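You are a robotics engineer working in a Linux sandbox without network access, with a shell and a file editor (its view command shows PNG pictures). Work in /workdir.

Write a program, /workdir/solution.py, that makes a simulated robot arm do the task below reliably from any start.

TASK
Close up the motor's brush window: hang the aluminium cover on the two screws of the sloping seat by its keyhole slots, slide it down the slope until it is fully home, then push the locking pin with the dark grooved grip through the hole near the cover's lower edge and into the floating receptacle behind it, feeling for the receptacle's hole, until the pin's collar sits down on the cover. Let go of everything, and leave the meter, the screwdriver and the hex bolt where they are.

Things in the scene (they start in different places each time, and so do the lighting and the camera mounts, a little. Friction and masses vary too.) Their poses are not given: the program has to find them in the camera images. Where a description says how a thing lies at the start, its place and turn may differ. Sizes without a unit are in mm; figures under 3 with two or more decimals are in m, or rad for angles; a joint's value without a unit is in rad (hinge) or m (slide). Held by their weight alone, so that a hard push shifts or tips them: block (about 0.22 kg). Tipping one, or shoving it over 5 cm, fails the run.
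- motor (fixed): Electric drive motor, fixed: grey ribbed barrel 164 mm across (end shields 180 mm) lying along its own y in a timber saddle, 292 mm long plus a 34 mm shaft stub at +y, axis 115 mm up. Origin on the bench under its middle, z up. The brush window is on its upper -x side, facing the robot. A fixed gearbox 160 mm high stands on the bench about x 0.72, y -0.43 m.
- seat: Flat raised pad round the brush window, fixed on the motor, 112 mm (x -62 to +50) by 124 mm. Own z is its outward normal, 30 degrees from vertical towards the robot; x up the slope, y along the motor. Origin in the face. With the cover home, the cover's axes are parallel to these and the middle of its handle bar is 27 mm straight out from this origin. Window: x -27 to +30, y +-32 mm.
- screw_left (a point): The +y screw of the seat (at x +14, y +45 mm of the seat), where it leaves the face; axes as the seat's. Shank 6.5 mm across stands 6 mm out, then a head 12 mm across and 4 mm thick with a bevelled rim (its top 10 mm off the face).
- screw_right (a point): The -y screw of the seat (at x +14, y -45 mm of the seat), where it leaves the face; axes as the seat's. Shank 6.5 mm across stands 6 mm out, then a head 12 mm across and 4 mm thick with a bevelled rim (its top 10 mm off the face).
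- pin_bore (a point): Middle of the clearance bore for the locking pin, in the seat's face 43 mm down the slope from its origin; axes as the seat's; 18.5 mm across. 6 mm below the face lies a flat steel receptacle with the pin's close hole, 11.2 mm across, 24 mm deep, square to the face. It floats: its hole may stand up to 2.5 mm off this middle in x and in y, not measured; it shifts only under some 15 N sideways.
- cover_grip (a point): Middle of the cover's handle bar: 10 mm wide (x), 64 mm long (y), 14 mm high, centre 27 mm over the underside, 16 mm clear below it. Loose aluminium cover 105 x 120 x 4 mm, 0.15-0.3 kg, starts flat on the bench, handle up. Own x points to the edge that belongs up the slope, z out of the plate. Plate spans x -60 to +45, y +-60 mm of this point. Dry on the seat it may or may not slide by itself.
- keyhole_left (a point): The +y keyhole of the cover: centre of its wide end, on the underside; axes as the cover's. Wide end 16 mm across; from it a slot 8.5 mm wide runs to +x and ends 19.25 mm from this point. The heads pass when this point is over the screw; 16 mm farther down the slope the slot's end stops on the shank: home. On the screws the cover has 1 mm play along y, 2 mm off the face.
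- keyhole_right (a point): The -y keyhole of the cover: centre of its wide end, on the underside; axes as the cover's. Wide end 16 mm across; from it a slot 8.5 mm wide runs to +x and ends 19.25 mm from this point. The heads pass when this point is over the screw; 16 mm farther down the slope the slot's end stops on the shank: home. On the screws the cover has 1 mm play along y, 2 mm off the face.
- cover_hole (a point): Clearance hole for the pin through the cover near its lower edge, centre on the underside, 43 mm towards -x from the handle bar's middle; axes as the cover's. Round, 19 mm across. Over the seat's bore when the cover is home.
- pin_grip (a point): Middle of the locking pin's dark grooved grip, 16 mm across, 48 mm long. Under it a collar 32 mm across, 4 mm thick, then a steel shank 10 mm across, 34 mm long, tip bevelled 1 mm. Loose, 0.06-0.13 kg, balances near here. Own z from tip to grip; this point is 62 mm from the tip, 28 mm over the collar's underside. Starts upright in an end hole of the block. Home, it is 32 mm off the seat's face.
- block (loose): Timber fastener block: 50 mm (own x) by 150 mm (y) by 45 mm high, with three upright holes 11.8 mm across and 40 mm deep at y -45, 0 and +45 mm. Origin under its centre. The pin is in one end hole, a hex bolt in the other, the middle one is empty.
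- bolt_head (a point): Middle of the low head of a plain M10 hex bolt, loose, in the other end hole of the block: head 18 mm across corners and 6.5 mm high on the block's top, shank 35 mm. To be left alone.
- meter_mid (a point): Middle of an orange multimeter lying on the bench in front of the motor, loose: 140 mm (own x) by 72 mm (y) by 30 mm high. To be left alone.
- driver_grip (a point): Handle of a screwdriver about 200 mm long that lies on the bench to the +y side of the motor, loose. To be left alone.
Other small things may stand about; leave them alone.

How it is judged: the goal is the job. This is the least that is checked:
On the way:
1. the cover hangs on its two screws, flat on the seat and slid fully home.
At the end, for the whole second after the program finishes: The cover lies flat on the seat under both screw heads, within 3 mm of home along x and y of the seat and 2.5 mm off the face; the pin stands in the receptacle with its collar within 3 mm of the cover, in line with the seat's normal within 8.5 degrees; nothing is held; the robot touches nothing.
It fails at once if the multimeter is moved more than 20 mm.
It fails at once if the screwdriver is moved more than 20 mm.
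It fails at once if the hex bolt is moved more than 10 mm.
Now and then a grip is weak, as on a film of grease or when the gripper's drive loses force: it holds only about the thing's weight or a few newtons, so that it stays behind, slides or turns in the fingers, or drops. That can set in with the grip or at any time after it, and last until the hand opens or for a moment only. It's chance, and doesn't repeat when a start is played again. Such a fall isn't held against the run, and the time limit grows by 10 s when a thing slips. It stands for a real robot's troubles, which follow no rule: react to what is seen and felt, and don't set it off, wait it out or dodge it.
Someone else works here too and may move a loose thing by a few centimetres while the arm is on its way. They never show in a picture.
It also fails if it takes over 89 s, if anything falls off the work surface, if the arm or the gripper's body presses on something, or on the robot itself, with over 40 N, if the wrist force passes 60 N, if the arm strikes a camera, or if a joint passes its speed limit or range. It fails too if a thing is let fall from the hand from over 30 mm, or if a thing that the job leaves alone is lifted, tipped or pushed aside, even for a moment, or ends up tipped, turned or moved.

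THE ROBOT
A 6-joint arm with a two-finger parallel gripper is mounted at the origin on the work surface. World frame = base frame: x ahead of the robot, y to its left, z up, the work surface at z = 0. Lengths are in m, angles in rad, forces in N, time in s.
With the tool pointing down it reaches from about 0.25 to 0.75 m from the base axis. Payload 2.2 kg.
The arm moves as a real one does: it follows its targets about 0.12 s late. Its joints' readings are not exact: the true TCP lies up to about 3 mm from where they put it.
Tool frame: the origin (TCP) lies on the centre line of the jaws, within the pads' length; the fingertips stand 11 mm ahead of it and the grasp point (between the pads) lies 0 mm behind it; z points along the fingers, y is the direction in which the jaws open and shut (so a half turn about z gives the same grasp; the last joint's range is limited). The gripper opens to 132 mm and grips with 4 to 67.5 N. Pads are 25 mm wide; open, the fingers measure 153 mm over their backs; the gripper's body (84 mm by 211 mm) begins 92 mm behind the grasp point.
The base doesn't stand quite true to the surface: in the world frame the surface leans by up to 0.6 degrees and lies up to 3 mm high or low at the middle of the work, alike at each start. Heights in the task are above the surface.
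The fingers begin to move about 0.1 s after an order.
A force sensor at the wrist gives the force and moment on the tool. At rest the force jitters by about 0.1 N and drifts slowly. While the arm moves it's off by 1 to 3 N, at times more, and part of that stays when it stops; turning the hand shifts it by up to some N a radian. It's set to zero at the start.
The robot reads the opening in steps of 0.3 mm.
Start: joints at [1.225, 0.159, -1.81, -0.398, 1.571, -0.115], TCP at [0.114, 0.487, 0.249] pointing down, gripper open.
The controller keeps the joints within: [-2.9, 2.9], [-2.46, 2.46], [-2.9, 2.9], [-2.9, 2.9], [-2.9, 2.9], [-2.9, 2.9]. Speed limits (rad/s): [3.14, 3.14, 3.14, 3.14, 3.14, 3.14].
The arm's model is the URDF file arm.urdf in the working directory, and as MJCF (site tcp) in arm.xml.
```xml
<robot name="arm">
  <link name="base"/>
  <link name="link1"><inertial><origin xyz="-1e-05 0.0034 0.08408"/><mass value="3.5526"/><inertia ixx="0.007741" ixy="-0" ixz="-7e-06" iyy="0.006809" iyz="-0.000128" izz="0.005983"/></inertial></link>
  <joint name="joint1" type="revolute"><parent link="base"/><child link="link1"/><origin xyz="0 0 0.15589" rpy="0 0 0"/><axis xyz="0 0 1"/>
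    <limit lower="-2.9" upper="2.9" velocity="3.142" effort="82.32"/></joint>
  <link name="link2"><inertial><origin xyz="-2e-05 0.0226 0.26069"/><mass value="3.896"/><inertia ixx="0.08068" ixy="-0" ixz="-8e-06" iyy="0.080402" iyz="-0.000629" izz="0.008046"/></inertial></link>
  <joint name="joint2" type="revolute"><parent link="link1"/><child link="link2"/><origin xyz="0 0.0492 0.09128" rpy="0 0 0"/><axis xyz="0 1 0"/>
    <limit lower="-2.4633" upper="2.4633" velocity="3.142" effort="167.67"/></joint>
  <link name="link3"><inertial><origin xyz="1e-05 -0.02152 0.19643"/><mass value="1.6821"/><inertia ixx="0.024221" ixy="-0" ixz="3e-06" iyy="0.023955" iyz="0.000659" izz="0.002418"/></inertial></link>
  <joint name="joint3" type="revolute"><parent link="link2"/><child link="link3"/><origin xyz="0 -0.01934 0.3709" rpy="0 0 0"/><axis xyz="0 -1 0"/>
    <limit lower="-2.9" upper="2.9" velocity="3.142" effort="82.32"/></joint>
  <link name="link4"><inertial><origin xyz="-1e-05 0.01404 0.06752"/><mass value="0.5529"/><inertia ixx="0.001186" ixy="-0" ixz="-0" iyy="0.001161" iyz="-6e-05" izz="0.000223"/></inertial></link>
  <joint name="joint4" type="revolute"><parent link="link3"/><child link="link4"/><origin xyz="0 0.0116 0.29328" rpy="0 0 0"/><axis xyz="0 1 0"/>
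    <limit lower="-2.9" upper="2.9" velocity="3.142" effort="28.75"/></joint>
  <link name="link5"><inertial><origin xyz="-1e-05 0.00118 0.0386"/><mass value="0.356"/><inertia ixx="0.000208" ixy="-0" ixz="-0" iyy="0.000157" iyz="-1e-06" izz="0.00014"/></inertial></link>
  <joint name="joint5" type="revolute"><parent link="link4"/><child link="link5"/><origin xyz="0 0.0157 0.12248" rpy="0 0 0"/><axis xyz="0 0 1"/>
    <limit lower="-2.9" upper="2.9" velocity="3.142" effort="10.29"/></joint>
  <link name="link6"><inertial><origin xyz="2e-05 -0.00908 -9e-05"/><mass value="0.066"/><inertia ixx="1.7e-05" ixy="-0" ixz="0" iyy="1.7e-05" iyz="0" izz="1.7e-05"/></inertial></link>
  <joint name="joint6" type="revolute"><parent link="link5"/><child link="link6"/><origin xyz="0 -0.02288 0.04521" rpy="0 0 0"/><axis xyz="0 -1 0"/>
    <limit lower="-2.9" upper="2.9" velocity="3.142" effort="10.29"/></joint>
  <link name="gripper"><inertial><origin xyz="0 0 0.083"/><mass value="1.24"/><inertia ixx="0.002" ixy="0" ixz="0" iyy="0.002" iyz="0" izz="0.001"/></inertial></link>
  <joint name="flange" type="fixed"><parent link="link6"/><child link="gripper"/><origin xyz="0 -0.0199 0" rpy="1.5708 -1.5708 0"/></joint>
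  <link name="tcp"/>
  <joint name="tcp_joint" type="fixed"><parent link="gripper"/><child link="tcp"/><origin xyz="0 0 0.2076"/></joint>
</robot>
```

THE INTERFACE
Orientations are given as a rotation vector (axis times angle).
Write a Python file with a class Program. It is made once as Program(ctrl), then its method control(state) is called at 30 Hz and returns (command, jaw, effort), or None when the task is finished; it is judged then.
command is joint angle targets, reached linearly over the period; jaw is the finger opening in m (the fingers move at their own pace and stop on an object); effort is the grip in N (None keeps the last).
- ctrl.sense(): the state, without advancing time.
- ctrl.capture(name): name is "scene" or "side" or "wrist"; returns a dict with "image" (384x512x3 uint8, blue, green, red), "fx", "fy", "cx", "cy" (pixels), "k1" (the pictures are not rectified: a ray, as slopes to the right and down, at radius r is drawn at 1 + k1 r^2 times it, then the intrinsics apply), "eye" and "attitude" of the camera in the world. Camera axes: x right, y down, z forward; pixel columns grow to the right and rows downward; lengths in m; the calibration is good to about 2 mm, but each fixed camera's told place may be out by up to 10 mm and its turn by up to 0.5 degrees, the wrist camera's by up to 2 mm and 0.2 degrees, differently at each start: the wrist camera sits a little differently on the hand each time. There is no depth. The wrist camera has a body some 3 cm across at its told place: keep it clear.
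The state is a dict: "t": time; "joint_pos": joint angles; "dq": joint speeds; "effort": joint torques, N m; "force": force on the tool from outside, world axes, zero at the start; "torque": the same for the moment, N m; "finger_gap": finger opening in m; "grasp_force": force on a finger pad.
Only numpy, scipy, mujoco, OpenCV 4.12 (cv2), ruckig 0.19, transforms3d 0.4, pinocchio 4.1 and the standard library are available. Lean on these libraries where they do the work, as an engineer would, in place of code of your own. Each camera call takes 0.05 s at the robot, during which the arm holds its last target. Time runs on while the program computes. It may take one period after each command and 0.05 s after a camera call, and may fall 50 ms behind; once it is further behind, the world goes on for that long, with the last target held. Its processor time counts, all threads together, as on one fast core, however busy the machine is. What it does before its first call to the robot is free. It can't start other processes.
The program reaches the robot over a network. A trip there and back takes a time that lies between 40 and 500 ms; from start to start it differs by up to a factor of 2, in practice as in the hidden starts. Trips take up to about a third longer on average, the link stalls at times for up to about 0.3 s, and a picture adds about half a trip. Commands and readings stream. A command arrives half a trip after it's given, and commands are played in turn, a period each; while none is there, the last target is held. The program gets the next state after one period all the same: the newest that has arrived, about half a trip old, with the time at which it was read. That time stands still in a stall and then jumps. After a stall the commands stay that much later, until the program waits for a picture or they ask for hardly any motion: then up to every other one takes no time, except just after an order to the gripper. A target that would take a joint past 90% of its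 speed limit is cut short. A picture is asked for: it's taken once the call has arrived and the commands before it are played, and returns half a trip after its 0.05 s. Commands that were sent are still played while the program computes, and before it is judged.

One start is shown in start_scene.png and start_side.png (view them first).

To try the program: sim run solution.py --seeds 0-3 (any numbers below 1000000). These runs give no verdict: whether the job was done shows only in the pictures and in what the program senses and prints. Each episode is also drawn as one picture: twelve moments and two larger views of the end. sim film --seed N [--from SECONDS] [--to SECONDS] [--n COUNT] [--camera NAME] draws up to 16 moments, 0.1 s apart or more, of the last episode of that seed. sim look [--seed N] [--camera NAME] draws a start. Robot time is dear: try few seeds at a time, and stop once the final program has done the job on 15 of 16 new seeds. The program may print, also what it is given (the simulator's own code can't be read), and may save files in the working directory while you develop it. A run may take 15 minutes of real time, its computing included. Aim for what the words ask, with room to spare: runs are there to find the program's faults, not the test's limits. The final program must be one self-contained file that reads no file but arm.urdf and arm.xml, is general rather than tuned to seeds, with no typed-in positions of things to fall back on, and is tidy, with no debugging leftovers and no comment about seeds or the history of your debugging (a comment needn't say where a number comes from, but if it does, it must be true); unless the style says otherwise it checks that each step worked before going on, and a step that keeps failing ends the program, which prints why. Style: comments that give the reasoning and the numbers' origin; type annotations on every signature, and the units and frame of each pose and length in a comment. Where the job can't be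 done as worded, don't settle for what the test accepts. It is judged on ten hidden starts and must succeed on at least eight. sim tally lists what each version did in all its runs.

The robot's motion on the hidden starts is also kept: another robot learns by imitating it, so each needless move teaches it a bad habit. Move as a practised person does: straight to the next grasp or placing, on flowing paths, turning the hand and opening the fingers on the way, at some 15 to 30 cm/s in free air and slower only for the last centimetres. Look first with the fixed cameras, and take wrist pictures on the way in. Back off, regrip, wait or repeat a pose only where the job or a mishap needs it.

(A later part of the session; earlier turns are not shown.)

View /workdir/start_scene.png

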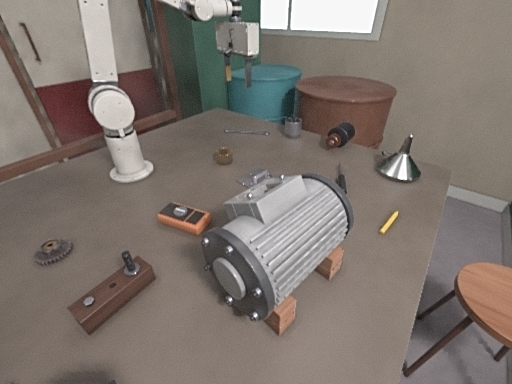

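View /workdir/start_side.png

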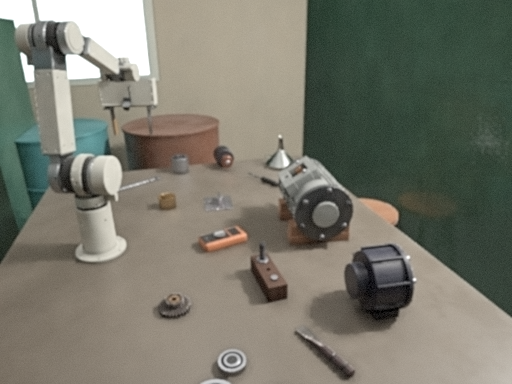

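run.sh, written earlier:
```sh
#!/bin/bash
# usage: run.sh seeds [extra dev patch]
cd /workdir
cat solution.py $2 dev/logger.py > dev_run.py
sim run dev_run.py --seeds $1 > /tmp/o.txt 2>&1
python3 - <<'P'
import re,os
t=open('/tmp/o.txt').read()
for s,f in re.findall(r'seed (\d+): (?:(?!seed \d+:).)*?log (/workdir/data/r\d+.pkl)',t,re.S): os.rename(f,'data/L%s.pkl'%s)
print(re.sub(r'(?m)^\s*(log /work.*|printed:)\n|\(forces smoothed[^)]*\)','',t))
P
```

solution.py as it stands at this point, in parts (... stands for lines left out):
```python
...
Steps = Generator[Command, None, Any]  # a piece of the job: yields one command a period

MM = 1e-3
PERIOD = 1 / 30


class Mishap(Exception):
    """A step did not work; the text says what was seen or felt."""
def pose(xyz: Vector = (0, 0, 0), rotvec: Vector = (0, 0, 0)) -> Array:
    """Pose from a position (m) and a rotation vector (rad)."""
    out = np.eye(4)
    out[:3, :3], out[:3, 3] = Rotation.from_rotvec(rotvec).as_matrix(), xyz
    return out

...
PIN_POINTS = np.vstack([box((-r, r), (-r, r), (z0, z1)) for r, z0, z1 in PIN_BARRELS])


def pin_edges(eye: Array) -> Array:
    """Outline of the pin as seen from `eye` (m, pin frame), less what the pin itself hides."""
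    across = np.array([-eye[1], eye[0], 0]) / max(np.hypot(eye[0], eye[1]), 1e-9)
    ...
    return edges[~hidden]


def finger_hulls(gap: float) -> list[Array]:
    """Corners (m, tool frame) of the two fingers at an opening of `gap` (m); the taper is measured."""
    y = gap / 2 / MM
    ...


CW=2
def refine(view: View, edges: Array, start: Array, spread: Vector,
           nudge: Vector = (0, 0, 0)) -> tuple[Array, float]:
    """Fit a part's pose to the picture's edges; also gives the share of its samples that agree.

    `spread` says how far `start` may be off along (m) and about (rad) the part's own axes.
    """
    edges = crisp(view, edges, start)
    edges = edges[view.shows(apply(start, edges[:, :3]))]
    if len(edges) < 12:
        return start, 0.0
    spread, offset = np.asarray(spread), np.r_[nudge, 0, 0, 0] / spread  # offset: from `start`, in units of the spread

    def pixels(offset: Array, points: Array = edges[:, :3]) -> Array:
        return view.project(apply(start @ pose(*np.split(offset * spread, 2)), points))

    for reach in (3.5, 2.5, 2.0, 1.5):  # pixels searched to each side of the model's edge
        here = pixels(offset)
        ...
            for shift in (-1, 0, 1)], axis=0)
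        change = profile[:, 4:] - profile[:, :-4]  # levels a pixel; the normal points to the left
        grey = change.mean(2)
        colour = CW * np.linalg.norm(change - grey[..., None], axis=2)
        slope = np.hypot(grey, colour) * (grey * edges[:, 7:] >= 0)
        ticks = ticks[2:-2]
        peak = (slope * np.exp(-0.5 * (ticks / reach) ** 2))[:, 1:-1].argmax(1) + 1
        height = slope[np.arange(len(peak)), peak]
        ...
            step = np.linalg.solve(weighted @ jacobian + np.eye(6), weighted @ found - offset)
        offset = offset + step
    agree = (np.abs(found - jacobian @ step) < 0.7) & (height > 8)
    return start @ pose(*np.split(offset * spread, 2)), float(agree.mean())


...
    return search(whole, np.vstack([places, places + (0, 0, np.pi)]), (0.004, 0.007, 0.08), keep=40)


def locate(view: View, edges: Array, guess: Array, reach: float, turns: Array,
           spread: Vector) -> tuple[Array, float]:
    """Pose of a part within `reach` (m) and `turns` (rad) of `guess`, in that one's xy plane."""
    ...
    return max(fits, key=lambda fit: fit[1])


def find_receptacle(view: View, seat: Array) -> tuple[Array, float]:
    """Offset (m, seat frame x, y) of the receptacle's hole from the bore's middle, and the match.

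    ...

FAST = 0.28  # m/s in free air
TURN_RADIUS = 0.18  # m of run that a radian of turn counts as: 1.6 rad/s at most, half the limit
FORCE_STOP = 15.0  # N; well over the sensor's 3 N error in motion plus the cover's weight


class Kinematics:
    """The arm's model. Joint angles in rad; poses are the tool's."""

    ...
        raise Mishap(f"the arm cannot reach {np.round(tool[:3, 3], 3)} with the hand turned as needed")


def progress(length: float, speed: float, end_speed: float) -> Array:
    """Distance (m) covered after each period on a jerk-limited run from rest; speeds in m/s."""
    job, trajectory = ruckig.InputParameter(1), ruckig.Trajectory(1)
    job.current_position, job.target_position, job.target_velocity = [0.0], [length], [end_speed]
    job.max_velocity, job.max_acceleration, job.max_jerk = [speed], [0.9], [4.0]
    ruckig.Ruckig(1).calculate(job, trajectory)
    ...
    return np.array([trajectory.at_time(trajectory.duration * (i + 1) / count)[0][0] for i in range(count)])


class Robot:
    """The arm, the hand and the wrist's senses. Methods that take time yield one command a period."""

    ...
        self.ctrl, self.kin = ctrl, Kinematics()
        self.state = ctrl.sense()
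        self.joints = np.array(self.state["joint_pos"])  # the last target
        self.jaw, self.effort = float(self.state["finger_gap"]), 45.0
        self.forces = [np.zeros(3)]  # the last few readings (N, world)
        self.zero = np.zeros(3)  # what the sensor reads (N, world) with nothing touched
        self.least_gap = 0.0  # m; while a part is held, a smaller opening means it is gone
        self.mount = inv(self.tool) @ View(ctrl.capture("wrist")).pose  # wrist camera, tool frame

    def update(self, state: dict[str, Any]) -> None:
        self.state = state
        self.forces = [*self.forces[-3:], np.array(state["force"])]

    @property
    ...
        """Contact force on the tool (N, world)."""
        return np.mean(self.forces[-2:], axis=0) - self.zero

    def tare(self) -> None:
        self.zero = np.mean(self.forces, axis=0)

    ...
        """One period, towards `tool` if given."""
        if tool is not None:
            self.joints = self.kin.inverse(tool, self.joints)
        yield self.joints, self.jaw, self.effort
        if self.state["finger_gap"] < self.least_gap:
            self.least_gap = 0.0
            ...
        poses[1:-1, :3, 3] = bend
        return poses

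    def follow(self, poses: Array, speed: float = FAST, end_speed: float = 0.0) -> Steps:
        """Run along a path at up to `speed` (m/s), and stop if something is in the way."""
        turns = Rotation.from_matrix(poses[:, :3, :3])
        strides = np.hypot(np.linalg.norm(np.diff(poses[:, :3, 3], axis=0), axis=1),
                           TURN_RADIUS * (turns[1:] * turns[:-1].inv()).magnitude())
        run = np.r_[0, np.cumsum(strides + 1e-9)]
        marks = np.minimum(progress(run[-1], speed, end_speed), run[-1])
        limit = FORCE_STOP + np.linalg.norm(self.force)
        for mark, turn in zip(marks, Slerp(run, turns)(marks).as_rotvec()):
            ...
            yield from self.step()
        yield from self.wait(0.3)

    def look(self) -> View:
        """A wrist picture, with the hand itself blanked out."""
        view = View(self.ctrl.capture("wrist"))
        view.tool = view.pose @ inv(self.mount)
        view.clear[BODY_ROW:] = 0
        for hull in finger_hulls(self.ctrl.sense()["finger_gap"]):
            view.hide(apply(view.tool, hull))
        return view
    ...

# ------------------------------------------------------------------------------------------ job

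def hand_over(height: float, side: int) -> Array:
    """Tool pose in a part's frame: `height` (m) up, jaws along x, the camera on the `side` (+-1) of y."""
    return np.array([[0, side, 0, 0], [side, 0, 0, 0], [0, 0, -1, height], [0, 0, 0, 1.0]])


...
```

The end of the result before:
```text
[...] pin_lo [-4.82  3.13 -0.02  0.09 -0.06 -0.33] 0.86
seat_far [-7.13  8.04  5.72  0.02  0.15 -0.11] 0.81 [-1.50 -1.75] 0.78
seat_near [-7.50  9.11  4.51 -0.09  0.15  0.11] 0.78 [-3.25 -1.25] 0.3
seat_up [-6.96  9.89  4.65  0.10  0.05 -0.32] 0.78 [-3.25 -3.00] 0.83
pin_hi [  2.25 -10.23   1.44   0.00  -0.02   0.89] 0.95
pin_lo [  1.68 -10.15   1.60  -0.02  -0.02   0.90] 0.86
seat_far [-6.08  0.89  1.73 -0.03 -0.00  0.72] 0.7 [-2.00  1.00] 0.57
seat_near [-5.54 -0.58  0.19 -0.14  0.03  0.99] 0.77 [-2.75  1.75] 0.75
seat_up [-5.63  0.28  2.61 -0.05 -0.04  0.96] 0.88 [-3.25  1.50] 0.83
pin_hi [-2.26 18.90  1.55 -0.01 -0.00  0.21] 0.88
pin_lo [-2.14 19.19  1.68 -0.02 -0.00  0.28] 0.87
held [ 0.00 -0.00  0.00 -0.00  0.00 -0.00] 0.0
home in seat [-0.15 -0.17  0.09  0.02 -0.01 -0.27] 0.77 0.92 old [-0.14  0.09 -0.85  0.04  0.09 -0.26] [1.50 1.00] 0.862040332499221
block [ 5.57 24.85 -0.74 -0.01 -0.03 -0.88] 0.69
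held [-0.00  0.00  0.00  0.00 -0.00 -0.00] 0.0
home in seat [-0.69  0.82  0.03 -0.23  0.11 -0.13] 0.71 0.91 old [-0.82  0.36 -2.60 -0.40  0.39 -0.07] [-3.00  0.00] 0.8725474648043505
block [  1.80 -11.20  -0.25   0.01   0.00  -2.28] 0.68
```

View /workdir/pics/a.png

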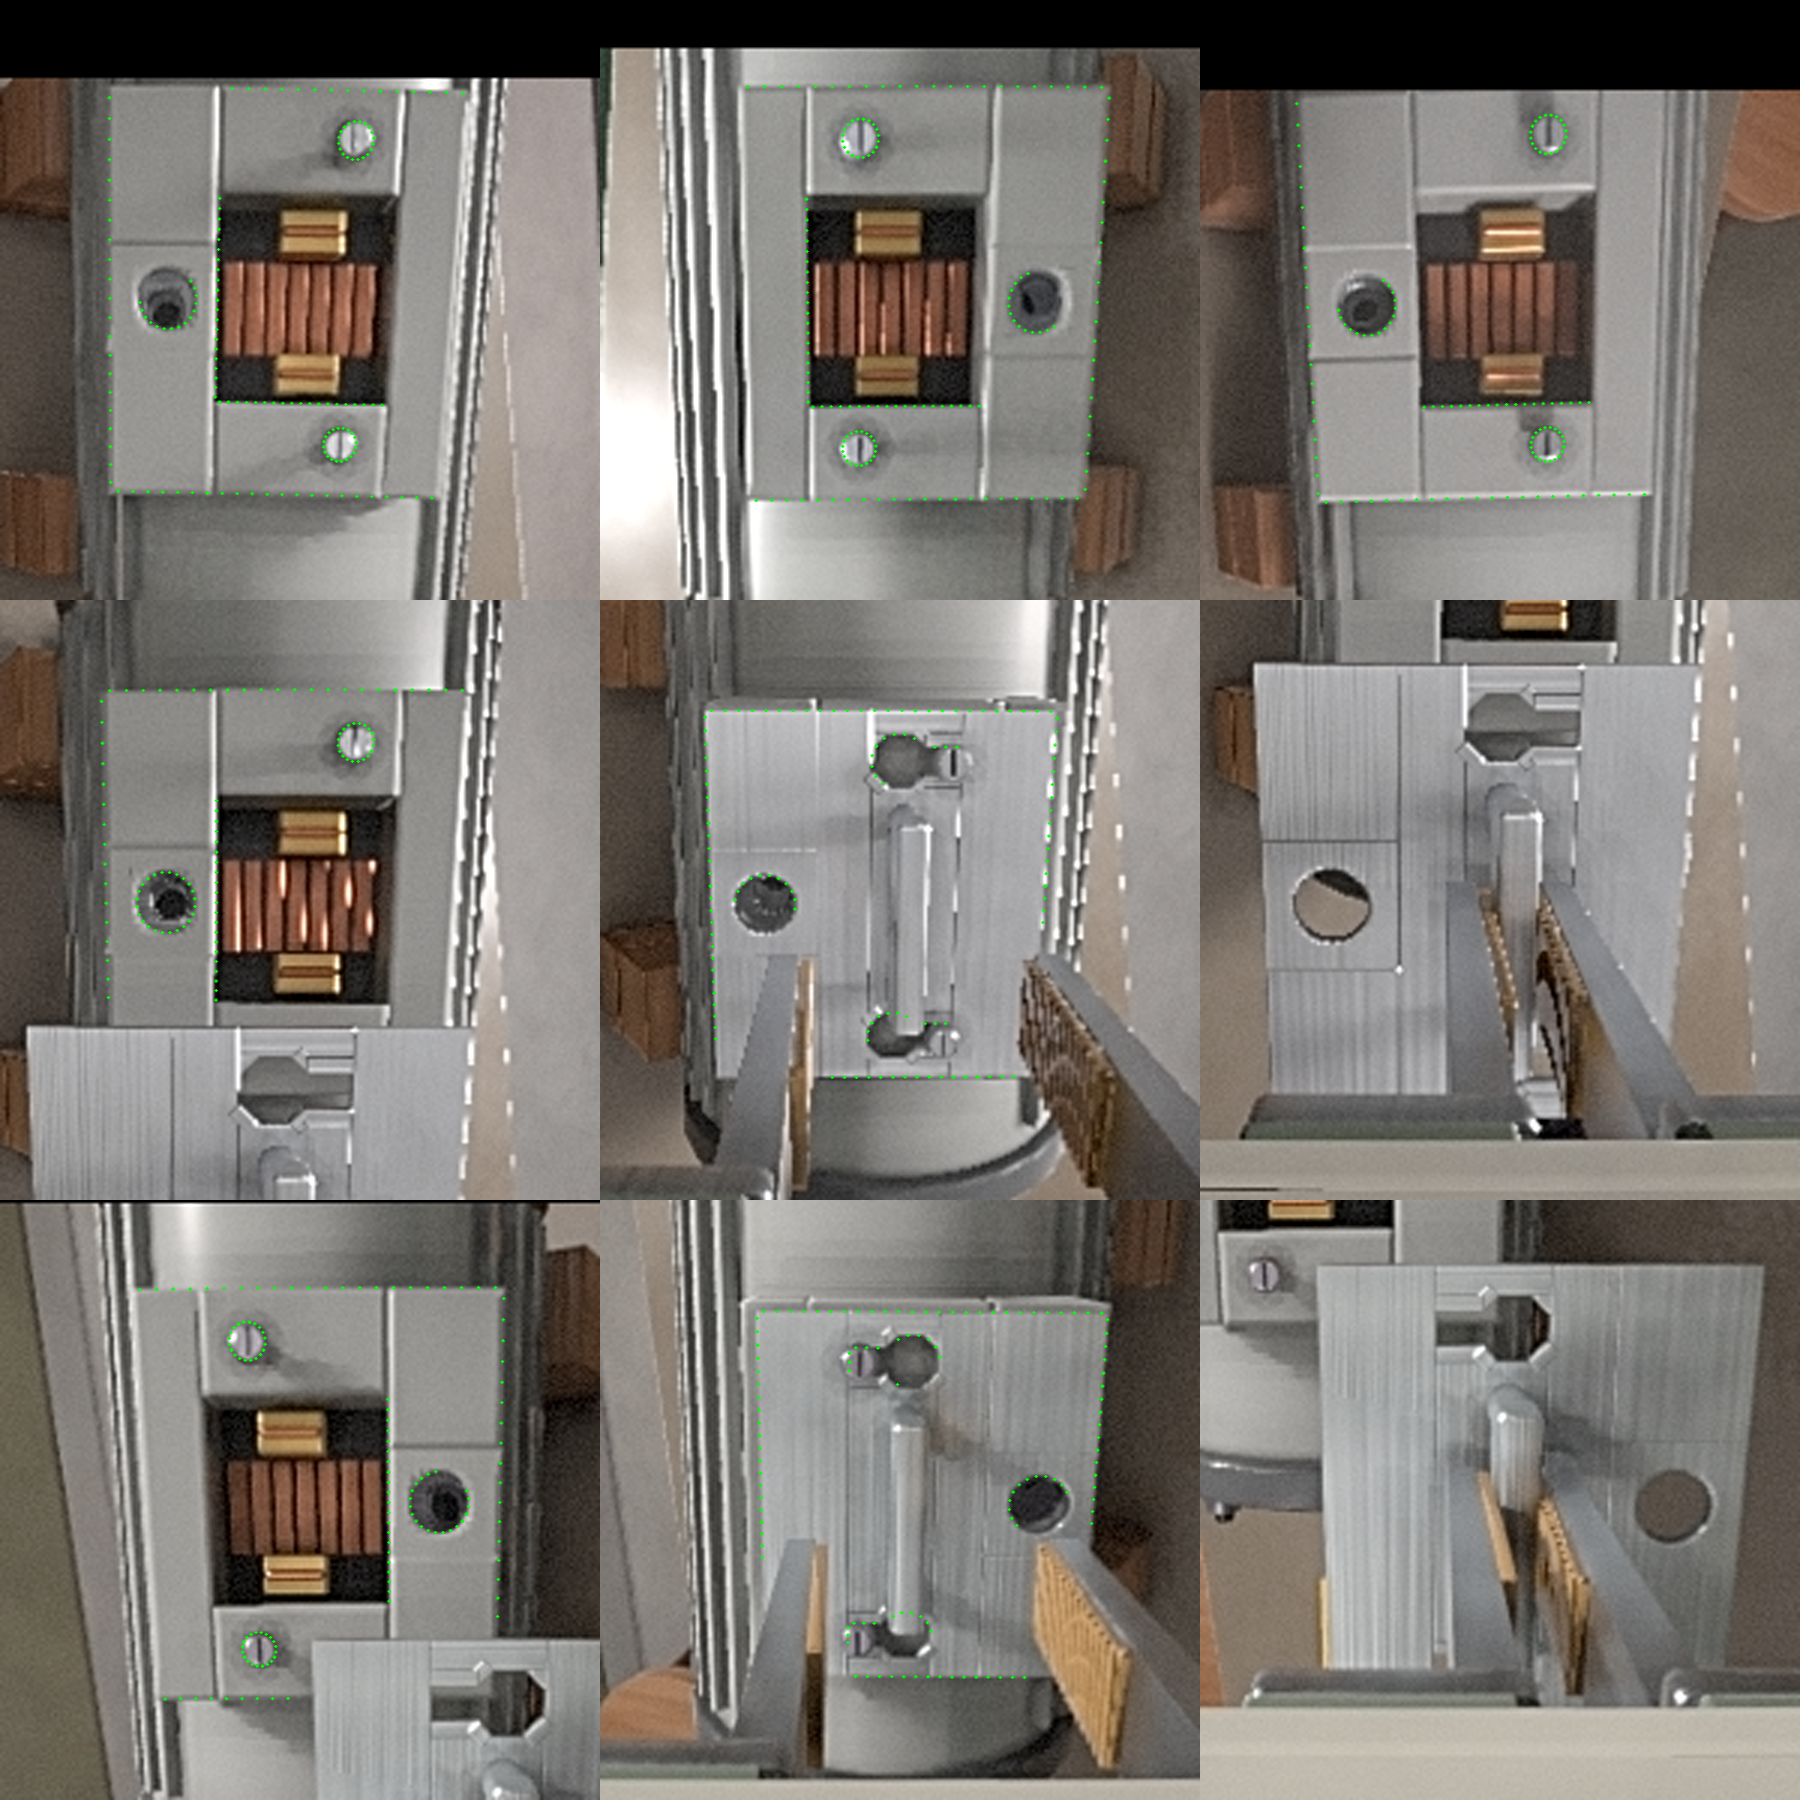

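```bash
cd /workdir/dev; python3 - <<'E'
p='p1_vision.py';t=open(p).read()
t=t.replace("CW=2\n","").replace("colour = CW *","colour = 2 *").replace("axis=2)\n        slope = np.hypot","axis=2)  # doubled: shadows have none\n        slope = np.hypot")
a=t.index("def refine(");b=t.index("    edges = crisp(view, edges, start)")
t=t[:a]+'''def refine(view: View, edges: Array, start: Array, spread: Vector, axes: Array = OWN,
           nudge: Vector = (0, 0, 0)) -> tuple[Array, float]:
    """Fit a part's pose to the picture's edges; also gives the share of its samples that agree.

    `spread` says how far `start` may be off along (m) and about (rad) the `axes` (a pose in the
    part's frame). The fit sets out `nudge` (m, along those axes) away from `start`.
    """
'''+t[b:]
t=t.replace('''    def pixels(offset: Array, points: Array = edges[:, :3]) -> Array:
        return view.project(apply(start @ pose(*np.split(offset * spread, 2)), points))
''','''    before, after = start @ axes, inv(axes)

    def placed(offset: Array) -> Array:
        return before @ pose(offset[:3] * spread[:3], offset[3:] * spread[3:]) @ after

    def pixels(offset: Array, points: Array = edges[:, :3]) -> Array:
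        return view.project(apply(placed(offset), points))
''').replace("return start @ pose(*np.split(offset * spread, 2)), float","return placed(offset), float").replace("units of the spread\n\n    before","units of the spread\n    before")
a=t.index("def locate(");b=t.index("def find_receptacle(")
t=t[:a]+'''def locate(view: View, edges: Array, guess: Array, reach: float, turns: Vector, spread: Vector,
           axes: Array = OWN) -> tuple[Array, float]:
    """Pose of a part that may be `reach` (m) and `turns` (degrees) from `guess`, and the agreement.

    The search is in the xy plane of `axes` (a pose in the part's frame); see `refine` for `spread`.
    """
    few, before, after = crisp(view, edges, guess)[::2], guess @ axes, inv(axes)
    shift, _ = search(lambda poses, blur: view.edge_match(few, before @ poses @ after, blur),
                      grid(span(reach, 0.005), span(reach, 0.005), np.radians(turns)), (0.002, 0.002, 0.03))
    # Nearer and farther starts on the same line of sight get past an edge that is doubled by a bevel.
    sight = view.eye_in(before @ shift)
    nudge = 3 * MM * sight / np.linalg.norm(sight)
    fits = [refine(view, edges, before @ shift @ after, spread, axes, way * nudge) for way in (0, -1, 1)]
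    return max(fits, key=lambda fit: fit[1])


'''+t[b:]
t=t.replace('''PERIOD = 1 / 30
''','''PERIOD = 1 / 30
OWN = np.eye(4)  # a part's own axes
''')
t=t.replace("Rotation.from_rotvec(rotvec).as_matrix(), xyz","cv2.Rodrigues(np.array(rotvec, float))[0], xyz")
a=t.index("def pin_edges(");b=t.index("def finger_hulls(")
t=t[:a]+'''def pin_edges(view: View, pin: Array, gripped: bool = False) -> Array:
    """Outline of the pin at `pin` in a view, less what it hides itself and what gripping fingers hide."""
    eye = view.eye_in(pin)
    across = np.array([-eye[1], eye[0], 0]) / max(np.hypot(eye[0], eye[1]), 1e-9)
    edges = [arc((0, 0, 4), 16, 40), lit(arc((0, 0, 52), 8, 28, wall=48), -1)]
    for radius, low, high in PIN_BARRELS[::2]:
        side = radius * across
        sides = np.vstack([line(side + (0, 0, high), side + (0, 0, low), 4),
                           line((0, 0, low) - side, (0, 0, high) - side, 4)])
        edges.append(lit(sides, -1) if low > 0 else sides)
    edges = np.vstack(edges)
    sight = eye - edges[:, :3]
    sight /= np.linalg.norm(sight, axis=1, keepdims=True)
    ray = edges[:, None, :3] + sight[:, None] * np.arange(1, 90, 2)[:, None] * MM
    radial, z = np.hypot(ray[..., 0], ray[..., 1]) / MM, ray[..., 2] / MM
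    hidden = [(radial < radius - 0.5) & (z > low) & (z < high) for radius, low, high in PIN_BARRELS]
    if gripped:
        x, y, z = np.moveaxis(apply(inv(view.tool) @ pin, ray) / MM, -1, 0)
        hidden.append((np.abs(x) < 14) & (np.abs(y) > 7.5) & (np.abs(y) < 21) & (z < 12.5))
    return edges[~np.any(hidden, axis=(0, 2))]


'''+t[b:]
open(p,'w').write(t)

p='p2_motion.py';t=open(p).read()
t=t.replace('''def progress(length: float, speed: float, end_speed: float) -> Array:
    """Distance (m) covered after each period on a jerk-limited run from rest; speeds in m/s."""''','''def progress(length: float, speed: float, start_speed: float, end_speed: float) -> Array:
    """Distance (m) covered after each period on a jerk-limited run; speeds in m/s."""''')
t=t.replace("job.current_position, job.target_position, job.target_velocity = [0.0], [length], [end_speed]","job.current_position, job.current_velocity = [0.0], [start_speed]\n    job.target_position, job.target_velocity = [length], [end_speed]")
t=t.replace("speed: float = FAST, end_speed","speed: float = FAST, start_speed: float = 0.0,\n               end_speed").replace("progress(run[-1], speed, end_speed)","progress(run[-1], speed, start_speed, end_speed)")
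t=t.replace('''float(self.state["finger_gap"]), 45.0''','''float(self.state["finger_gap"]), GRIP''').replace("self.jaw, self.effort = float(self.state[\"finger_gap\"]), GRIP","self.jaw = float(self.state[\"finger_gap\"])\n        self.stalled = False  # whether the latest readings are the same as those before").replace("self.jaw, self.effort\n","self.jaw, GRIP\n")
t=t.replace("        self.state = state\n","        self.stalled, self.state = state[\"t\"] == self.state[\"t\"], state\n")
t=t.replace('''plus the cover's weight
''','''plus the cover's weight
GRIP = 28.0  # N; ten times the cover's weight, and light enough to let a jammed part slide or turn
LAG = 0.35  # s; the longest a reading usually trails its command: the arm's 0.12 s and the link's trip
''')
t=t.replace('''    def look(self) -> View:
        """A wrist picture, with the hand itself blanked out."""''','''    def ease(self, heights: Vector, speeds: Vector) -> Steps:
        """Back straight out along the fingers, at `speeds` (m/s) that go with `heights` (m) gained."""
        start, height = self.target, 0.0
        while height < heights[-1]:
            height += np.interp(height, heights, speeds) * PERIOD
            yield from self.step(start @ pose((0, 0, -height)))

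    def nudge(self, frame: Array, velocity: Array) -> Steps:
        """One period at `velocity` (m/s, axes of `frame`), but standing still while the link is stalled."""
        yield from self.step(None if self.stalled else pose(frame[:3, :3] @ velocity * PERIOD) @ self.target)

    def press(self, frame: Array, held: Array, heights: Vector, speeds: Vector, force: float,
              dwell: float) -> Steps:
        """Lower the part (`held`: its pose in the tool frame) along z of `frame` until it is stopped.

        It moves at `speeds` (m/s) that go with its `heights` (m, rising), and yields to side forces.
        Stopped means bearing most of `force` (N) for `dwell` (s). Returns its height (m) then, or
        the first of `heights` if nothing stopped it.
        """
        to_frame, trail, tared = inv(frame), [], False
        while True:
            felt = self.force @ frame[:3, :3]
            height, aim = (to_frame @ self.tool @ held)[2, 3], (to_frame @ self.target @ held)[2, 3]
            if not tared and height < heights[-1]:  # slow by now, and not touching yet
                if np.linalg.norm(felt) < 6:
                    self.tare()
                    felt = np.zeros(3)
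                tared = True
            trail = [*trail, height] if felt[2] > 0.6 * force else []
            count = round(dwell / PERIOD) + 1
            if len(trail) >= count and np.ptp(trail[-count:]) < 0.25 * MM and not self.stalled:
                return height
            if aim < heights[0]:
                return heights[0]
            speed = np.interp(aim, heights, speeds)
            # The arm is as stiff as 13 N/mm, so the target must never get far ahead of it.
            leash = np.clip((aim - height + speed * LAG + 3 * MM) / MM, 0, 1)
            speed *= leash * np.clip((force - felt[2]) / (force - 2), 0, 1)
            if leash < 0.05 and len(trail) == 0 and felt[2] > 3:
                speed = 1 * MM
            yield from self.nudge(frame, np.r_[give(felt[:2]) * tared, -speed])

    def relax(self) -> None:
        """Move the target halfway back to where the arm is, so that it does not spring on letting go."""
        self.joints = (self.joints + np.array(self.state["joint_pos"])) / 2

    def look(self, fingers: bool = True) -> View:
        """A wrist picture, with the hand's body blanked out, and its `fingers` too."""''')
t=t.replace('''        for hull in finger_hulls(self.ctrl.sense()["finger_gap"]):''','''        for hull in finger_hulls(self.ctrl.sense()["finger_gap"]) if fingers else ():''')
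t=t.replace('''class Robot:''','''def give(force: Array) -> Array:
    """Velocity (m/s) that yields to a force (N): none within the sensor's error, then gently."""
    return np.clip((force - np.clip(force, -2.5, 2.5)) * 0.5 * MM, -3 * MM, 3 * MM)


class Robot:''')
t=t.replace('''            if leash < 0.05 and len(trail) == 0 and felt[2] > 3:
                speed = 1 * MM
''','').replace("+ 3 * MM) / MM, 0, 1)","+ 3 * MM) / MM, 0.15, 1)")
open(p,'w').write(t)
E
cat > p3_job.py <<'E'


# ------------------------------------------------------------------------------------------ job

TRIES = 4  # at each half of the job
OPENING = 0.080  # m; fingers this wide still straddle a part that someone has just moved by 3 cm
COVER_HOLD = 24 * MM  # TCP over the cover's underside: pads on all the bar, tips 9 mm off the plate
PIN_HOLD = 29 * MM  # TCP over the collar's underside: at the pin's balance point
KEYHOLE_RUN = 16 * MM  # from where the heads pass to home
# How far a part that rests on the bench may be from where the search puts it: m along, rad about
# x, y, z. Height and lean are the bench's, with the joints' errors.
RESTING = (0.004, 0.004, 0.003, 0.007, 0.007, 0.05)
SURE = 0.45  # share of a model's edges that must be found; true fits give over 0.6, false ones under 0.35


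def hand_over(height: float, side: int) -> Array:
    """Tool pose in a part's frame: `height` (m) up, jaws along x, the camera on the `side` (+-1) of y."""
    return np.array([[0, side, 0, 0], [side, 0, 0, 0], [0, 0, -1, height], [0, 0, 0, 1.0]])


def outside(points: Array, low: Vector, high: Vector) -> Array:
    """How far points (m) are outside a box with corners `low` and `high` (mm), at the least."""
    return np.maximum(np.multiply(low, MM) - points, points - np.multiply(high, MM)).max(-1)


class Program:
    """The job, as one generator that `control` advances by a period at a time."""

    def __init__(self, ctrl: Any) -> None:
        cv2.setNumThreads(1)  # every thread's time is charged
        self.ctrl, self.robot = ctrl, Robot(ctrl)
        # Best knowledge so far; `survey` fills the poses in.
        self.seat, self.cover, self.block, self.pin = (np.eye(4) for _ in range(4))
        self.receptacle = np.eye(4)  # on the hole's axis, in the seat's face, with the seat's axes
        self.held: Array | None = None  # pose of the part in the hand, tool frame
        self.load = np.zeros((0, 3))  # points (m, the part's frame) that bound it
        self.side = 1  # which side of the cover's and the seat's y the wrist camera is on
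        self.bench = 0.0  # height (m) of the bench, as the wrist camera finds it
        self.centre_line = 0.0  # tool y (m) at which the wrist camera sees the middle of the jaws
        self.job = self.run()

    def control(self, state: dict[str, Any]) -> Command | None:
        self.robot.update(state)
        return next(self.job, None)

    def run(self) -> Steps:
        try:
            self.survey()
            yield from self.persist("cover", self.pick_cover, self.hang_cover, self.seek_cover)
            yield from self.persist("pin", self.pick_pin, self.insert_pin, self.seek_pin)
            print("Done: the cover is home and the pin is seated.")
        except Mishap as mishap:
            print(f"Stopped: {mishap}.")

    def persist(self, name: str, pick: Callable[[], Steps], place: Callable[[], Steps],
                seek: Callable[[], Steps]) -> Steps:
        """Pick a part and place it; after a mishap go on from wherever the part then is."""
        reason = ""
        for attempt in range(TRIES):
            try:
                if not self.robot.holding:
                    self.held = None
                    if attempt and (yield from seek()):
                        return
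                    yield from pick()
                yield from place()
                return
            except Mishap as mishap:
                reason = str(mishap)
                print(f"{self.robot.state['t']:.1f} s, {name}: {reason}")
        raise Mishap(f"{TRIES} tries with the {name} failed; in the last, {reason}")

    # ---- getting about

    def survey(self) -> None:
        """Rough poses of everything, from the fixed cameras."""
        scene, side = View(self.ctrl.capture("scene")), View(self.ctrl.capture("side"))
        motor, score = spot_motor(scene)
        if score < 0.4:  # the motor scores over 0.55
            raise Mishap("the motor is not to be seen")
        self.seat = motor @ SEAT_ON_MOTOR
        for view in (scene, side):
            view.hide(apply(motor, MOTOR_HULL))
            view.hide(GEARBOX)
        self.cover, _ = spot_cover(side)  # the motor can hide it from the scene camera
        self.block, _ = max(spot_block(scene), spot_block(side), key=lambda found: found[1])
        self.pin = self.block @ PIN_ON_BLOCK
        # With the camera leading, it sees the seat before the cover in the hand hides it.
        self.side = 1 if apply(inv(motor), self.cover[:3, 3])[1] < 0 else -1

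    def clearances(self, poses: Array) -> Array:
        """For each tool pose, the distances (m) from the hand and its load to each obstacle."""
        robot = self.robot
        points = [HAND_BODY, *finger_hulls(robot.jaw), robot.mount[:3, 3] + box(*[(-20, 20)] * 3)]
        if robot.holding:
            points.append(apply(self.held, self.load))
        world = np.vstack(points) @ poses[:, :3, :3].transpose(0, 2, 1) + poses[:, None, :3, 3]
        motor = apply(SEAT_ON_MOTOR @ inv(self.seat), world)
        barrel = np.maximum(np.hypot(motor[..., 0], motor[..., 2] - AXIS_HEIGHT) - 92 * MM,
                            np.abs(motor[..., 1]) - 150 * MM)
        return np.stack([
            barrel, outside(motor, (-15, 0, 100), (15, 182, 130)),  # and the shaft
            outside(apply(inv(self.seat), world), (-62, -62, -40), (50, 62, 36)),  # with the cover's handle
            outside(apply(inv(self.block), world), (-25, -75, 0), (25, 75, 100)),  # with the pin
            outside(world, GEARBOX[0] / MM, GEARBOX[-1] / MM),
            world[..., 2] - 50 * MM,  # the meter and the other low things about the bench
        ], -1).min(1)

    def travel(self, goal: Array, lead: float = 0.0, start_speed: float = 0.0) -> Steps:
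        """Go to `goal` on the flattest arch that keeps 3 cm from everything, except near its ends."""
        robot = self.robot
        arches = sorted(grid((0.0, 0.06, 0.12, 0.18, 0.26), (0.05, 0.1, 0.16, 0.24)), key=sum)
        length = np.linalg.norm(goal[:3, 3] - robot.target[:3, 3])
        for out, into in np.multiply(arches, min(1.0, length / 0.25)):
            if out == 0 and (lead or start_speed):
                continue
            poses = robot.path(goal, [apply(robot.target, (0, 0, -lead - out)), apply(goal, (0, 0, -into))], lead)
            clear = self.clearances(poses)
            ends = [clear[end] + 0.5 * np.linalg.norm(poses[:, :3, 3] - poses[end, :3, 3], axis=1)[:, None]
                    for end in (0, -1)]
            if np.all(clear >= np.minimum(np.minimum(*ends) - 5 * MM, 0.03)):
                yield from robot.follow(poses, start_speed=start_speed)
                return
        raise Mishap("there is no clear way for the hand")

    def close_in(self, measure: Callable[[View], Array], straight: float) -> Steps:
        """From a look just above a part, go down round it; the last `straight` (m) is straight.

        `measure` gives the grasp from a picture. A second picture, taken while the arm settles,
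        shows whether the part was moved meanwhile.
        """
        robot = self.robot
        grasp = measure(robot.look())
        for _ in range(3):
            if self.clearances(grasp[None])[0, :2].min() < 0:
                raise Mishap("it lies too close to the motor for the hand")
            above = straight + np.linalg.norm((inv(grasp) @ robot.target)[:3, 3]) / 4
            lead = max(0.0, straight + (inv(grasp) @ robot.target)[2, 3])
            yield from robot.follow(robot.path(grasp, [apply(grasp, (0, 0, -above))], lead, straight), 0.13)
            grasp = measure(robot.look())
            error = inv(robot.target) @ grasp
            if np.all(np.abs(error[:3, 3]) < np.array([5, 3, 6]) * MM) and abs(turn_of(error)[2]) < 0.1:
                return
        raise Mishap("it does not stay where it was seen")

    def measure_held(self, view: View, edges_at: Callable[[Array], Array], spread: Vector) -> None:
        """Update the held part's pose in the hand from a picture; `spread` is along the tool's axes.

        A weak grip lets it slide or turn between the pads, so if it does not fit well where it was
        gripped, the whole plane of the pads is searched.
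        """
        start, axes = view.tool @ self.held, inv(self.held)
        found, share = refine(view, edges_at(start), start, spread, axes)
        if share < 0.75:
            pads = axes @ pose(rotvec=(np.pi / 2, 0, 0))
            loose = (0.004, 0.004, spread[1], spread[3], spread[5], 0.08)
            for turn in np.radians((0, -12, 12, -24, 24)):
                guess = start @ pads @ pose(rotvec=(0, 0, turn)) @ inv(pads)
                other, other_share = locate(view, edges_at(guess), guess, 0.025, (-4, 4), loose, pads)
                other, other_share = refine(view, edges_at(other), other, loose, pads)
                if other_share > share + 0.1:
                    found, share = other, other_share
                if share >= 0.75:
                    break
        if share < SURE:
            raise Mishap("it is not to be made out in the fingers")
        self.held = inv(view.tool) @ found

    # ---- the cover

    def measure_cover(self, view: View) -> Array:
        """Find the cover near where it is thought to lie; returns the grasp."""
        cover, share = locate(view, COVER_EDGES, self.cover, 0.055, span(18, 6), RESTING)
        if share < 0.8:  # the fixed camera can't tell its quarter turns apart
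            cover, share = max((cover, share), locate(view, COVER_EDGES, self.cover, 0.055, span(180, 6), RESTING),
                               key=lambda found: found[1])
        if share < SURE:
            raise Mishap("the wrist camera does not find it")
        self.cover = cover
        return cover @ hand_over(COVER_HOLD, self.side)

    def pick_cover(self) -> Steps:
        robot = self.robot
        robot.jaw = OPENING
        yield from self.travel(self.cover @ hand_over(0.088, self.side))
        yield from self.close_in(self.measure_cover, 0.018)
        if abs(self.cover[2, 3]) < 8 * MM:  # on the bench, not on something
            self.bench = self.cover[2, 3]
        yield from robot.grip(10 * MM)
        # The pads have squared the bar up and centred it; along them it is where it was seen.
        seen = inv(robot.tool) @ self.cover
        self.held = pose((seen[0, 3], 0, seen[2, 3] - COVER_HOLD)) @ inv(hand_over(COVER_HOLD, self.side))
        self.load = COVER_PLATE

    def look_at_seat(self) -> Steps:
        """Carry the cover to just short of the seat; measure it, the seat and the receptacle there."""
        robot = self.robot
        # The camera is then within 3 degrees of the bore's axis, and looks past the cover's edge.
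        eye = pose((-33 * MM, -20 * MM * self.side, 0)) @ hand_over(0.1, self.side)
        yield from self.travel(self.seat @ eye @ pose((*-robot.mount[:2, 3], 0)), lead=0.015)
        view = robot.look()
        self.measure_held(view, lambda _: COVER_EDGES, (0.003, 0.002, 0.002, 0.004, 0.006, 0.01))
        self.centre_line = apply(self.held, (0, 0, COVER_HOLD))[1]
        view.hide(apply(view.tool @ self.held, COVER_PLATE))
        motor = self.seat @ inv(SEAT_ON_MOTOR)
        upright = pose(rotvec=turn_of(inv(SEAT_ON_MOTOR)))  # the motor's axes, in the seat's frame
        guess = pose((0, 0, self.bench - motor[2, 3])) @ self.seat
        seat, share = locate(view, SEAT_EDGES, guess, 0.035, span(6, 3), RESTING, upright)
        if share < SURE:
            raise Mishap("the wrist camera does not find the seat")
        offset, match = find_receptacle(view, seat)
        self.seat = seat
        self.receptacle = seat @ pose(BORE + (*offset, 0) if match > 0.5 else BORE)

    def hang_cover(self) -> Steps:
        robot = self.robot
        yield from self.look_at_seat()
        goal = self.seat @ pose((KEYHOLE_RUN, 0, 22 * MM)) @ inv(self.held)
        yield from robot.follow(robot.path(goal, [apply(goal, (0, 0, -0.04))]), end_speed=0.03)
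        # Slow where it could meet the screw heads (10 mm up) and the face. It goes on to 14 mm below
        # that, for a weak grip lets the fingers slide down until their tips push on the plate.
        height = yield from robot.press(self.seat, self.held, np.array([-14, 3, 6, 13, 19]) * MM,
                                        np.array([9, 9, 12, 12, 26]) * MM, force=6.0, dwell=0.0)
        if height > 5.5 * MM:
            raise Mishap(f"it landed on the screw heads, {height / MM:.0f} mm off the face")
        yield from self.slide_home()
        view = robot.look()
        self.measure_held(view, lambda _: COVER_EDGES, (0.002, 0.001, 0.002, 0.006, 0.01, 0.01))
        self.check_home(view.tool @ self.held)
        robot.relax()
        yield from robot.release(OPENING)

    def slide_home(self) -> Steps:
        """Slide the cover down the slope, lightly pressed on, until the slots' ends stop it."""
        robot, to_seat = self.robot, inv(self.seat)
        trail = [(to_seat @ robot.tool)[0, 3]]
        for _ in range(round(5 / PERIOD)):
            felt = robot.force @ self.seat[:3, :3]
            if not robot.stalled:
                trail.append((to_seat @ robot.tool)[0, 3])
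            run = trail[0] - trail[-1]
            # The heads leave 2 mm of play in where the slide starts, and the arm gives a little more.
            if run > KEYHOLE_RUN - 4 * MM and felt[0] > 6 and np.ptp(trail[-5:]) < 0.3 * MM:
                return
            if run > KEYHOLE_RUN + 6 * MM:
                raise Mishap("no screws stopped its slide")
            speed = np.interp(run, (6 * MM, 13 * MM), (20 * MM, 10 * MM)) * np.clip((20 - felt[0]) / 12, 0, 1)
            lift = np.clip((felt[2] - 5) * 0.4 * MM, -3 * MM, 3 * MM)
            yield from robot.nudge(self.seat, np.array([-speed, give(felt[1]), lift]))
        raise Mishap(f"it stuck after sliding {(trail[0] - trail[-1]) / MM:.0f} mm")

    def check_home(self, cover: Array) -> None:
        """Make sure that the cover, seen at `cover`, is home; then take the face's height from it."""
        self.cover, error = cover, inv(self.seat) @ cover
        if np.any(np.abs(error[:3, 3]) > np.array([2.8, 2.8, 6]) * MM) or np.linalg.norm(turn_of(error)) > 0.06:
            raise Mishap(f"it is seen {np.round(error[:3, 3] / MM, 1)} mm from home")
        self.receptacle = self.receptacle @ pose((0, 0, error[2, 3]))

    def seek_cover(self) -> Steps:
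        yield from self.robot.release(OPENING)
        return False

    # ---- the pin

    def measure_pin(self, view: View) -> Array:
        """Find the block and the pin standing in it; returns the grasp."""
        guess = pose((0, 0, self.bench - self.block[2, 3])) @ self.block
        edges = np.vstack([BLOCK_TOP, moved(PIN_ON_BLOCK, pin_edges(view, guess @ PIN_ON_BLOCK))])
        block, _ = locate(view, edges, guess, 0.055, span(24, 6), RESTING, PIN_ON_BLOCK)
        block = pose((0, 0, self.bench - block[2, 3])) @ block
        block, _ = locate(view, BLOCK_TOP, block, 0.0, (0,), (0.004, 0.004, 0.0015, 0.007, 0.007, 0.05))
        pin = block @ PIN_ON_BLOCK  # give or take the 0.9 mm that its hole leaves
        pin, share = refine(view, pin_edges(view, pin), pin, (0.002, 0.002, 0.0003, 0.002, 0.002, 0.001))
        if share < SURE:
            raise Mishap("the wrist camera does not find it in the block")
        self.block, self.pin = block, pin
        return self.over_pin(PIN_HOLD) @ pose((0, -self.centre_line, 0))

    def over_pin(self, height: float) -> Array:
        """Tool pose `height` (m) over the standing pin's collar, the hand turned as it is at the seat."""
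        heading = turn_of(inv(self.pin) @ self.seat @ inv(SEAT_ON_MOTOR))[2]
        return self.pin @ pose(rotvec=(0, 0, heading)) @ hand_over(height, self.side)

    def pick_pin(self) -> Steps:
        robot = self.robot
        robot.jaw = OPENING
        yield from self.travel(self.over_pin(0.1), lead=0.025)
        yield from self.close_in(self.measure_pin, 0.036)
        yield from robot.grip(15.5 * MM)
        seen = inv(robot.tool) @ self.pin
        self.held = pose((seen[0, 3], self.centre_line, seen[2, 3])) @ inv(hand_over(0, self.side))
        self.load = PIN_POINTS
        # A joint that reverses at speed lags by its friction, which would swing the hand 5 mm aside
        # and drag the block. Setting off slowly avoids that, until the 34 mm shank is out.
        yield from robot.ease(np.array([0, 3, 12, 36]) * MM, np.array([8, 10, 45, 90]) * MM)

    def insert_pin(self) -> Steps:
        robot = self.robot
        # The tip is 34 mm under the collar: it waits 16 mm over the cover, and the hole begins at 28 mm.
        yield from self.travel(self.receptacle @ pose((0, 0, 54 * MM)) @ inv(self.held), start_speed=0.09)
        view = robot.look(fingers=False)
        self.measure_held(view, lambda pin: pin_edges(view, pin, True), (0.001, 0.0004, 0.0015, 0.003, 0.006, 0.001))
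        for probe in PROBES:
            if (yield from self.probe(probe)):
                break
        else:
            raise Mishap("the receptacle's hole was not to be felt")
        robot.relax()
        yield from robot.release(0.034)  # the upper finger stays 10 mm from the cover's handle
        yield from robot.follow(robot.path(robot.target @ pose((0, 0, -0.065))), 0.2)
        yield from robot.wait(0.1)
        view = robot.look()
        home = self.receptacle @ pose((0, 0, 4 * MM))
        self.pin, share = locate(view, pin_edges(view, home), home, 0.0, (0,), (0.002, 0.002, 0.002, 0.02, 0.02, 0.001))
        if share < SURE:
            raise Mishap("it is not seen seated after letting go")

    def probe(self, offset: Array) -> Steps:
        """Try the pin `offset` (m, seat x and y) from where the hole was seen; True once it is home."""
        robot, spot = self.robot, self.receptacle @ pose((*offset, 0))
        height = (inv(spot) @ robot.target @ self.held)[2, 3]
        goal = spot @ pose((0, 0, min(height - 2 * MM, 44 * MM))) @ inv(self.held)
        yield from robot.follow(robot.path(goal, [apply(goal, (0, 0, -0.002))]), 0.05, end_speed=0.02 if height > 0.045 else 0.0)
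        # Slow where the tip may meet the receptacle (28 mm) and the collar the cover (4 mm). It goes
        # on below that, for a weak grip lets the fingers slide down until their tips push the collar.
        height = yield from robot.press(spot, self.held, np.array([-14, 7, 11, 22, 25, 31, 39]) * MM,
                                        np.array([5, 5, 22, 22, 7, 7, 25]) * MM, force=13.0, dwell=0.2)
        if height < 9 * MM:
            return True
        clear = spot @ pose((0, 0, max(height, 28 * MM) + 5 * MM)) @ inv(self.held)
        yield from robot.follow(robot.path(clear), 0.03)
        return False

    def seek_pin(self) -> Steps:
        yield from self.robot.release(OPENING)
        return False
E
python3 - <<'E'
p='p3_job.py';t=open(p).read()
t=t.replace('''

def hand_over''','''# Where to feel for the receptacle's hole (m from where it was seen). The pin's bevel finds the hole
# from 1.6 mm away, so a triangular lattice of 2.3 mm leaves no gaps.
PROBES = [radius * MM * np.array([np.cos(angle), np.sin(angle)])
          for radius, degrees in ((0, (0,)), (2.3, (90, 270, 210, 150, 30, 330)), (4, (0, 60, 120, 180, 240, 300)))
          for angle in np.radians(degrees)]


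def hand_over''',1).replace("0.35\n\n#","0.35\n#").replace("under 0.35#","under 0.35\n#")
open(p,'w').write(t)
p='p2_motion.py';t=open(p).read()
t=t.replace('''    def tare(self)''','''    @property
    def holding(self) -> bool:
        return self.least_gap > 0

    def tare(self)''')
open(p,'w').write(t)
E
cat p1_vision.py p2_motion.py p3_job.py > ../solution.py; grep -n "SURE =" -A3 ../solution.py
cat > spy.py <<'E'

# ---- dev only: trace the fits and phases
_T=lambda p:'%.1f'%p.robot.state['t']
def _wrap(name,post):
    f=getattr(Program,name)
    def g(self,*a,**k):
        r=f(self,*a,**k)
        if hasattr(r,'send'):
            def h():
                x=yield from r
                post(self,x);return x
            return h()
        post(self,r);return r
    setattr(Program,name,g)
_S=[]
_loc=locate;_ref=refine
def refine(*a,**k):
    r=_ref(*a,**k);_S.append(r[1]);return r
def locate(*a,**k):
    n=len(_S);r=_loc(*a,**k);del _S[n:];_S.append(r[1]);return r
def _q():
    s=' '.join('%.2f'%x for x in _S);_S.clear();return '['+s+']'
_f=lambda v:' '.join('%.1f'%x for x in v)
_fr=find_receptacle
def find_receptacle(*a):
    r=_fr(*a);_L.append('rec %s m%.2f'%(_f(r[0]*1e3),r[1]));return r
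_L=[]
_pr=Robot.press
def _press(self,frame,held,*a,**k):
    h=yield from _pr(self,frame,held,*a,**k);_L.append('@%.1f press h%.1f xy %s F %s'%(self.state['t'],h*1e3,_f((inv(frame)@self.tool@held)[:2,3]*1e3),_f(self.force@frame[:3,:3])));return h
Robot.press=_press
_wrap('measure_cover',lambda s,r:_L.append('@%s cover %s %s'%(_T(s),_f(s.cover[:3,3]*1e3),_q())))
_wrap('measure_pin',lambda s,r:_L.append('@%s pin %s %s'%(_T(s),_f(s.pin[:3,3]*1e3),_q())))
_wrap('measure_held',lambda s,r:_L.append('held %s t%.1f %s'%(_f(s.held[:3,3]*1e3),np.degrees(s.held[0,2]),_q())))
_wrap('look_at_seat',lambda s,r:_L.append('@%s seat z%.1f %s'%(_T(s),s.seat[2,3]*1e3,_q())))
_wrap('slide_home',lambda s,r:_L.append('@%s slid %s F %s'%(_T(s),_f((inv(s.seat)@s.robot.tool@s.held)[:3,3]*1e3),_f(s.robot.force@s.seat[:3,:3]))))
_wrap('check_home',lambda s,r:_L.append('home %s'%_f((inv(s.seat)@s.cover)[:3,3]*1e3)))
_wrap('insert_pin',lambda s,r:_L.append('final %s %s'%(_f((inv(s.receptacle)@s.pin)[:3,3]*1e3),_q())))
_wrap('run',lambda s,r:print(' | '.join(_L),_q()))
E
cd ..; dev/run.sh 3,6,9 dev/spy.py
```

```text
697:SURE = 0.45  # share of a model's edges that must be found; true fits give over 0.6, false ones under 0.35
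698-# Where to feel for the receptacle's hole (m from where it was seen). The pin's bevel finds the hole
699-# from 1.6 mm away, so a triangular lattice of 2.3 mm leaves no gaps.
700-PROBES = [radius * MM * np.array([np.cos(angle), np.sin(angle)])
seed 3: ran (18.6 s, 0.39 s of it while the program computed)
  peaks : {'wrist_N': 17.51, 'joint_speed': 0.3}; upsets: ['cover was moved 25 mm at 3.0 s']
    14.9 s, pin: the wrist camera does not find it in the block
    17.0 s, pin: the wrist camera does not find it in the block
    17.0 s, pin: there is no clear way for the hand
    17.0 s, pin: there is no clear way for the hand
    Stopped: 4 tries with the pin failed; in the last, there is no clear way for the hand.
    @4.1 cover 414.3 -232.8 2.5 [0.98] | @5.2 cover 414.8 -232.8 2.7 [0.93] | held 0.2 -0.6 24.1 t-0.0 [0.89] | rec -2.5 1.5 m0.84 | @7.9 seat z210.8 [0.84] | @11.0 press h-0.8 xy 16.6 -0.0 F -0.3 0.1 4.0 | @12.5 slid 0.2 1.3 0.2 F 15.8 -4.1 -0.8 | held 0.3 -0.5 23.6 t-0.1 [0.99] | home 0.3 1.4 0.9 | @15.9 pin 461.8 287.4 47.1 [0.60 0.66 0.42 0.62 0.67 0.47] [0.63 0.78 0.39]
seed 6: ran (19.06 s, 0.42 s of it while the program computed)
  peaks : {'wrist_N': 18.76, 'joint_speed': 0.35}
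    17.6 s, pin: there is no clear way for the hand
    17.6 s, pin: there is no clear way for the hand
    17.6 s, pin: there is no clear way for the hand
    17.6 s, pin: there is no clear way for the hand
    Stopped: 4 tries with the pin failed; in the last, there is no clear way for the hand.
    @3.7 cover 461.9 258.5 2.8 [0.97] | @4.8 cover 461.8 258.7 3.1 [0.94] | held -0.3 -0.3 23.9 t-0.0 [0.82] | rec -1.2 -0.8 m0.90 | @7.5 seat z211.1 [0.72] | @10.6 press h1.1 xy 16.7 -0.0 F -0.8 0.1 4.2 | @12.2 slid -1.2 1.0 2.2 F 15.8 -5.0 -2.2 | held -0.1 -0.9 23.8 t-0.1 [0.95] | home -0.6 0.8 2.4 | @14.6 pin 420.3 -291.2 47.8 [0.67 0.80 0.51] | @15.7 pin 420.4 -291.1 47.8 [0.72 0.84 0.47] []
seed 9: ran (20.11 s, 0.42 s of it while the program computed)
  peaks : {'wrist_N': 25.81, 'joint_speed': 0.34}; upsets: ['cover was moved 22 mm at 2.9 s']
    18.6 s, pin: there is no clear way for the hand
    18.6 s, pin: there is no clear way for the hand
    18.6 s, pin: there is no clear way for the hand
    18.6 s, pin: there is no clear way for the hand
    Stopped: 4 tries with the pin failed; in the last, there is no clear way for the hand.
    @3.7 cover 406.5 269.0 0.5 [0.96] | @4.8 cover 406.6 269.3 1.0 [0.89] | held -0.2 0.1 23.3 t-0.1 [0.97] | rec 0.2 -0.2 m0.80 | @7.8 seat z210.6 [0.73] | @11.2 press h-0.3 xy 16.7 -0.3 F -0.6 0.5 4.5 | @12.9 slid -0.7 1.6 1.0 F 17.4 -5.8 -0.9 | held -0.4 -0.3 23.4 t-0.4 [0.94] | home -0.5 1.8 1.1 | @15.4 pin 369.9 -288.8 45.8 [0.71 0.81 0.63] | @16.6 pin 370.1 -288.7 46.5 [0.77 0.94 0.55] []
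seed 3 drawn, picture: /workdir/pics/film_32_3.png
seed 6 drawn, picture: /workdir/pics/film_32_6.png
seed 9 drawn, picture: /workdir/pics/film_32_9.png
3 run
```

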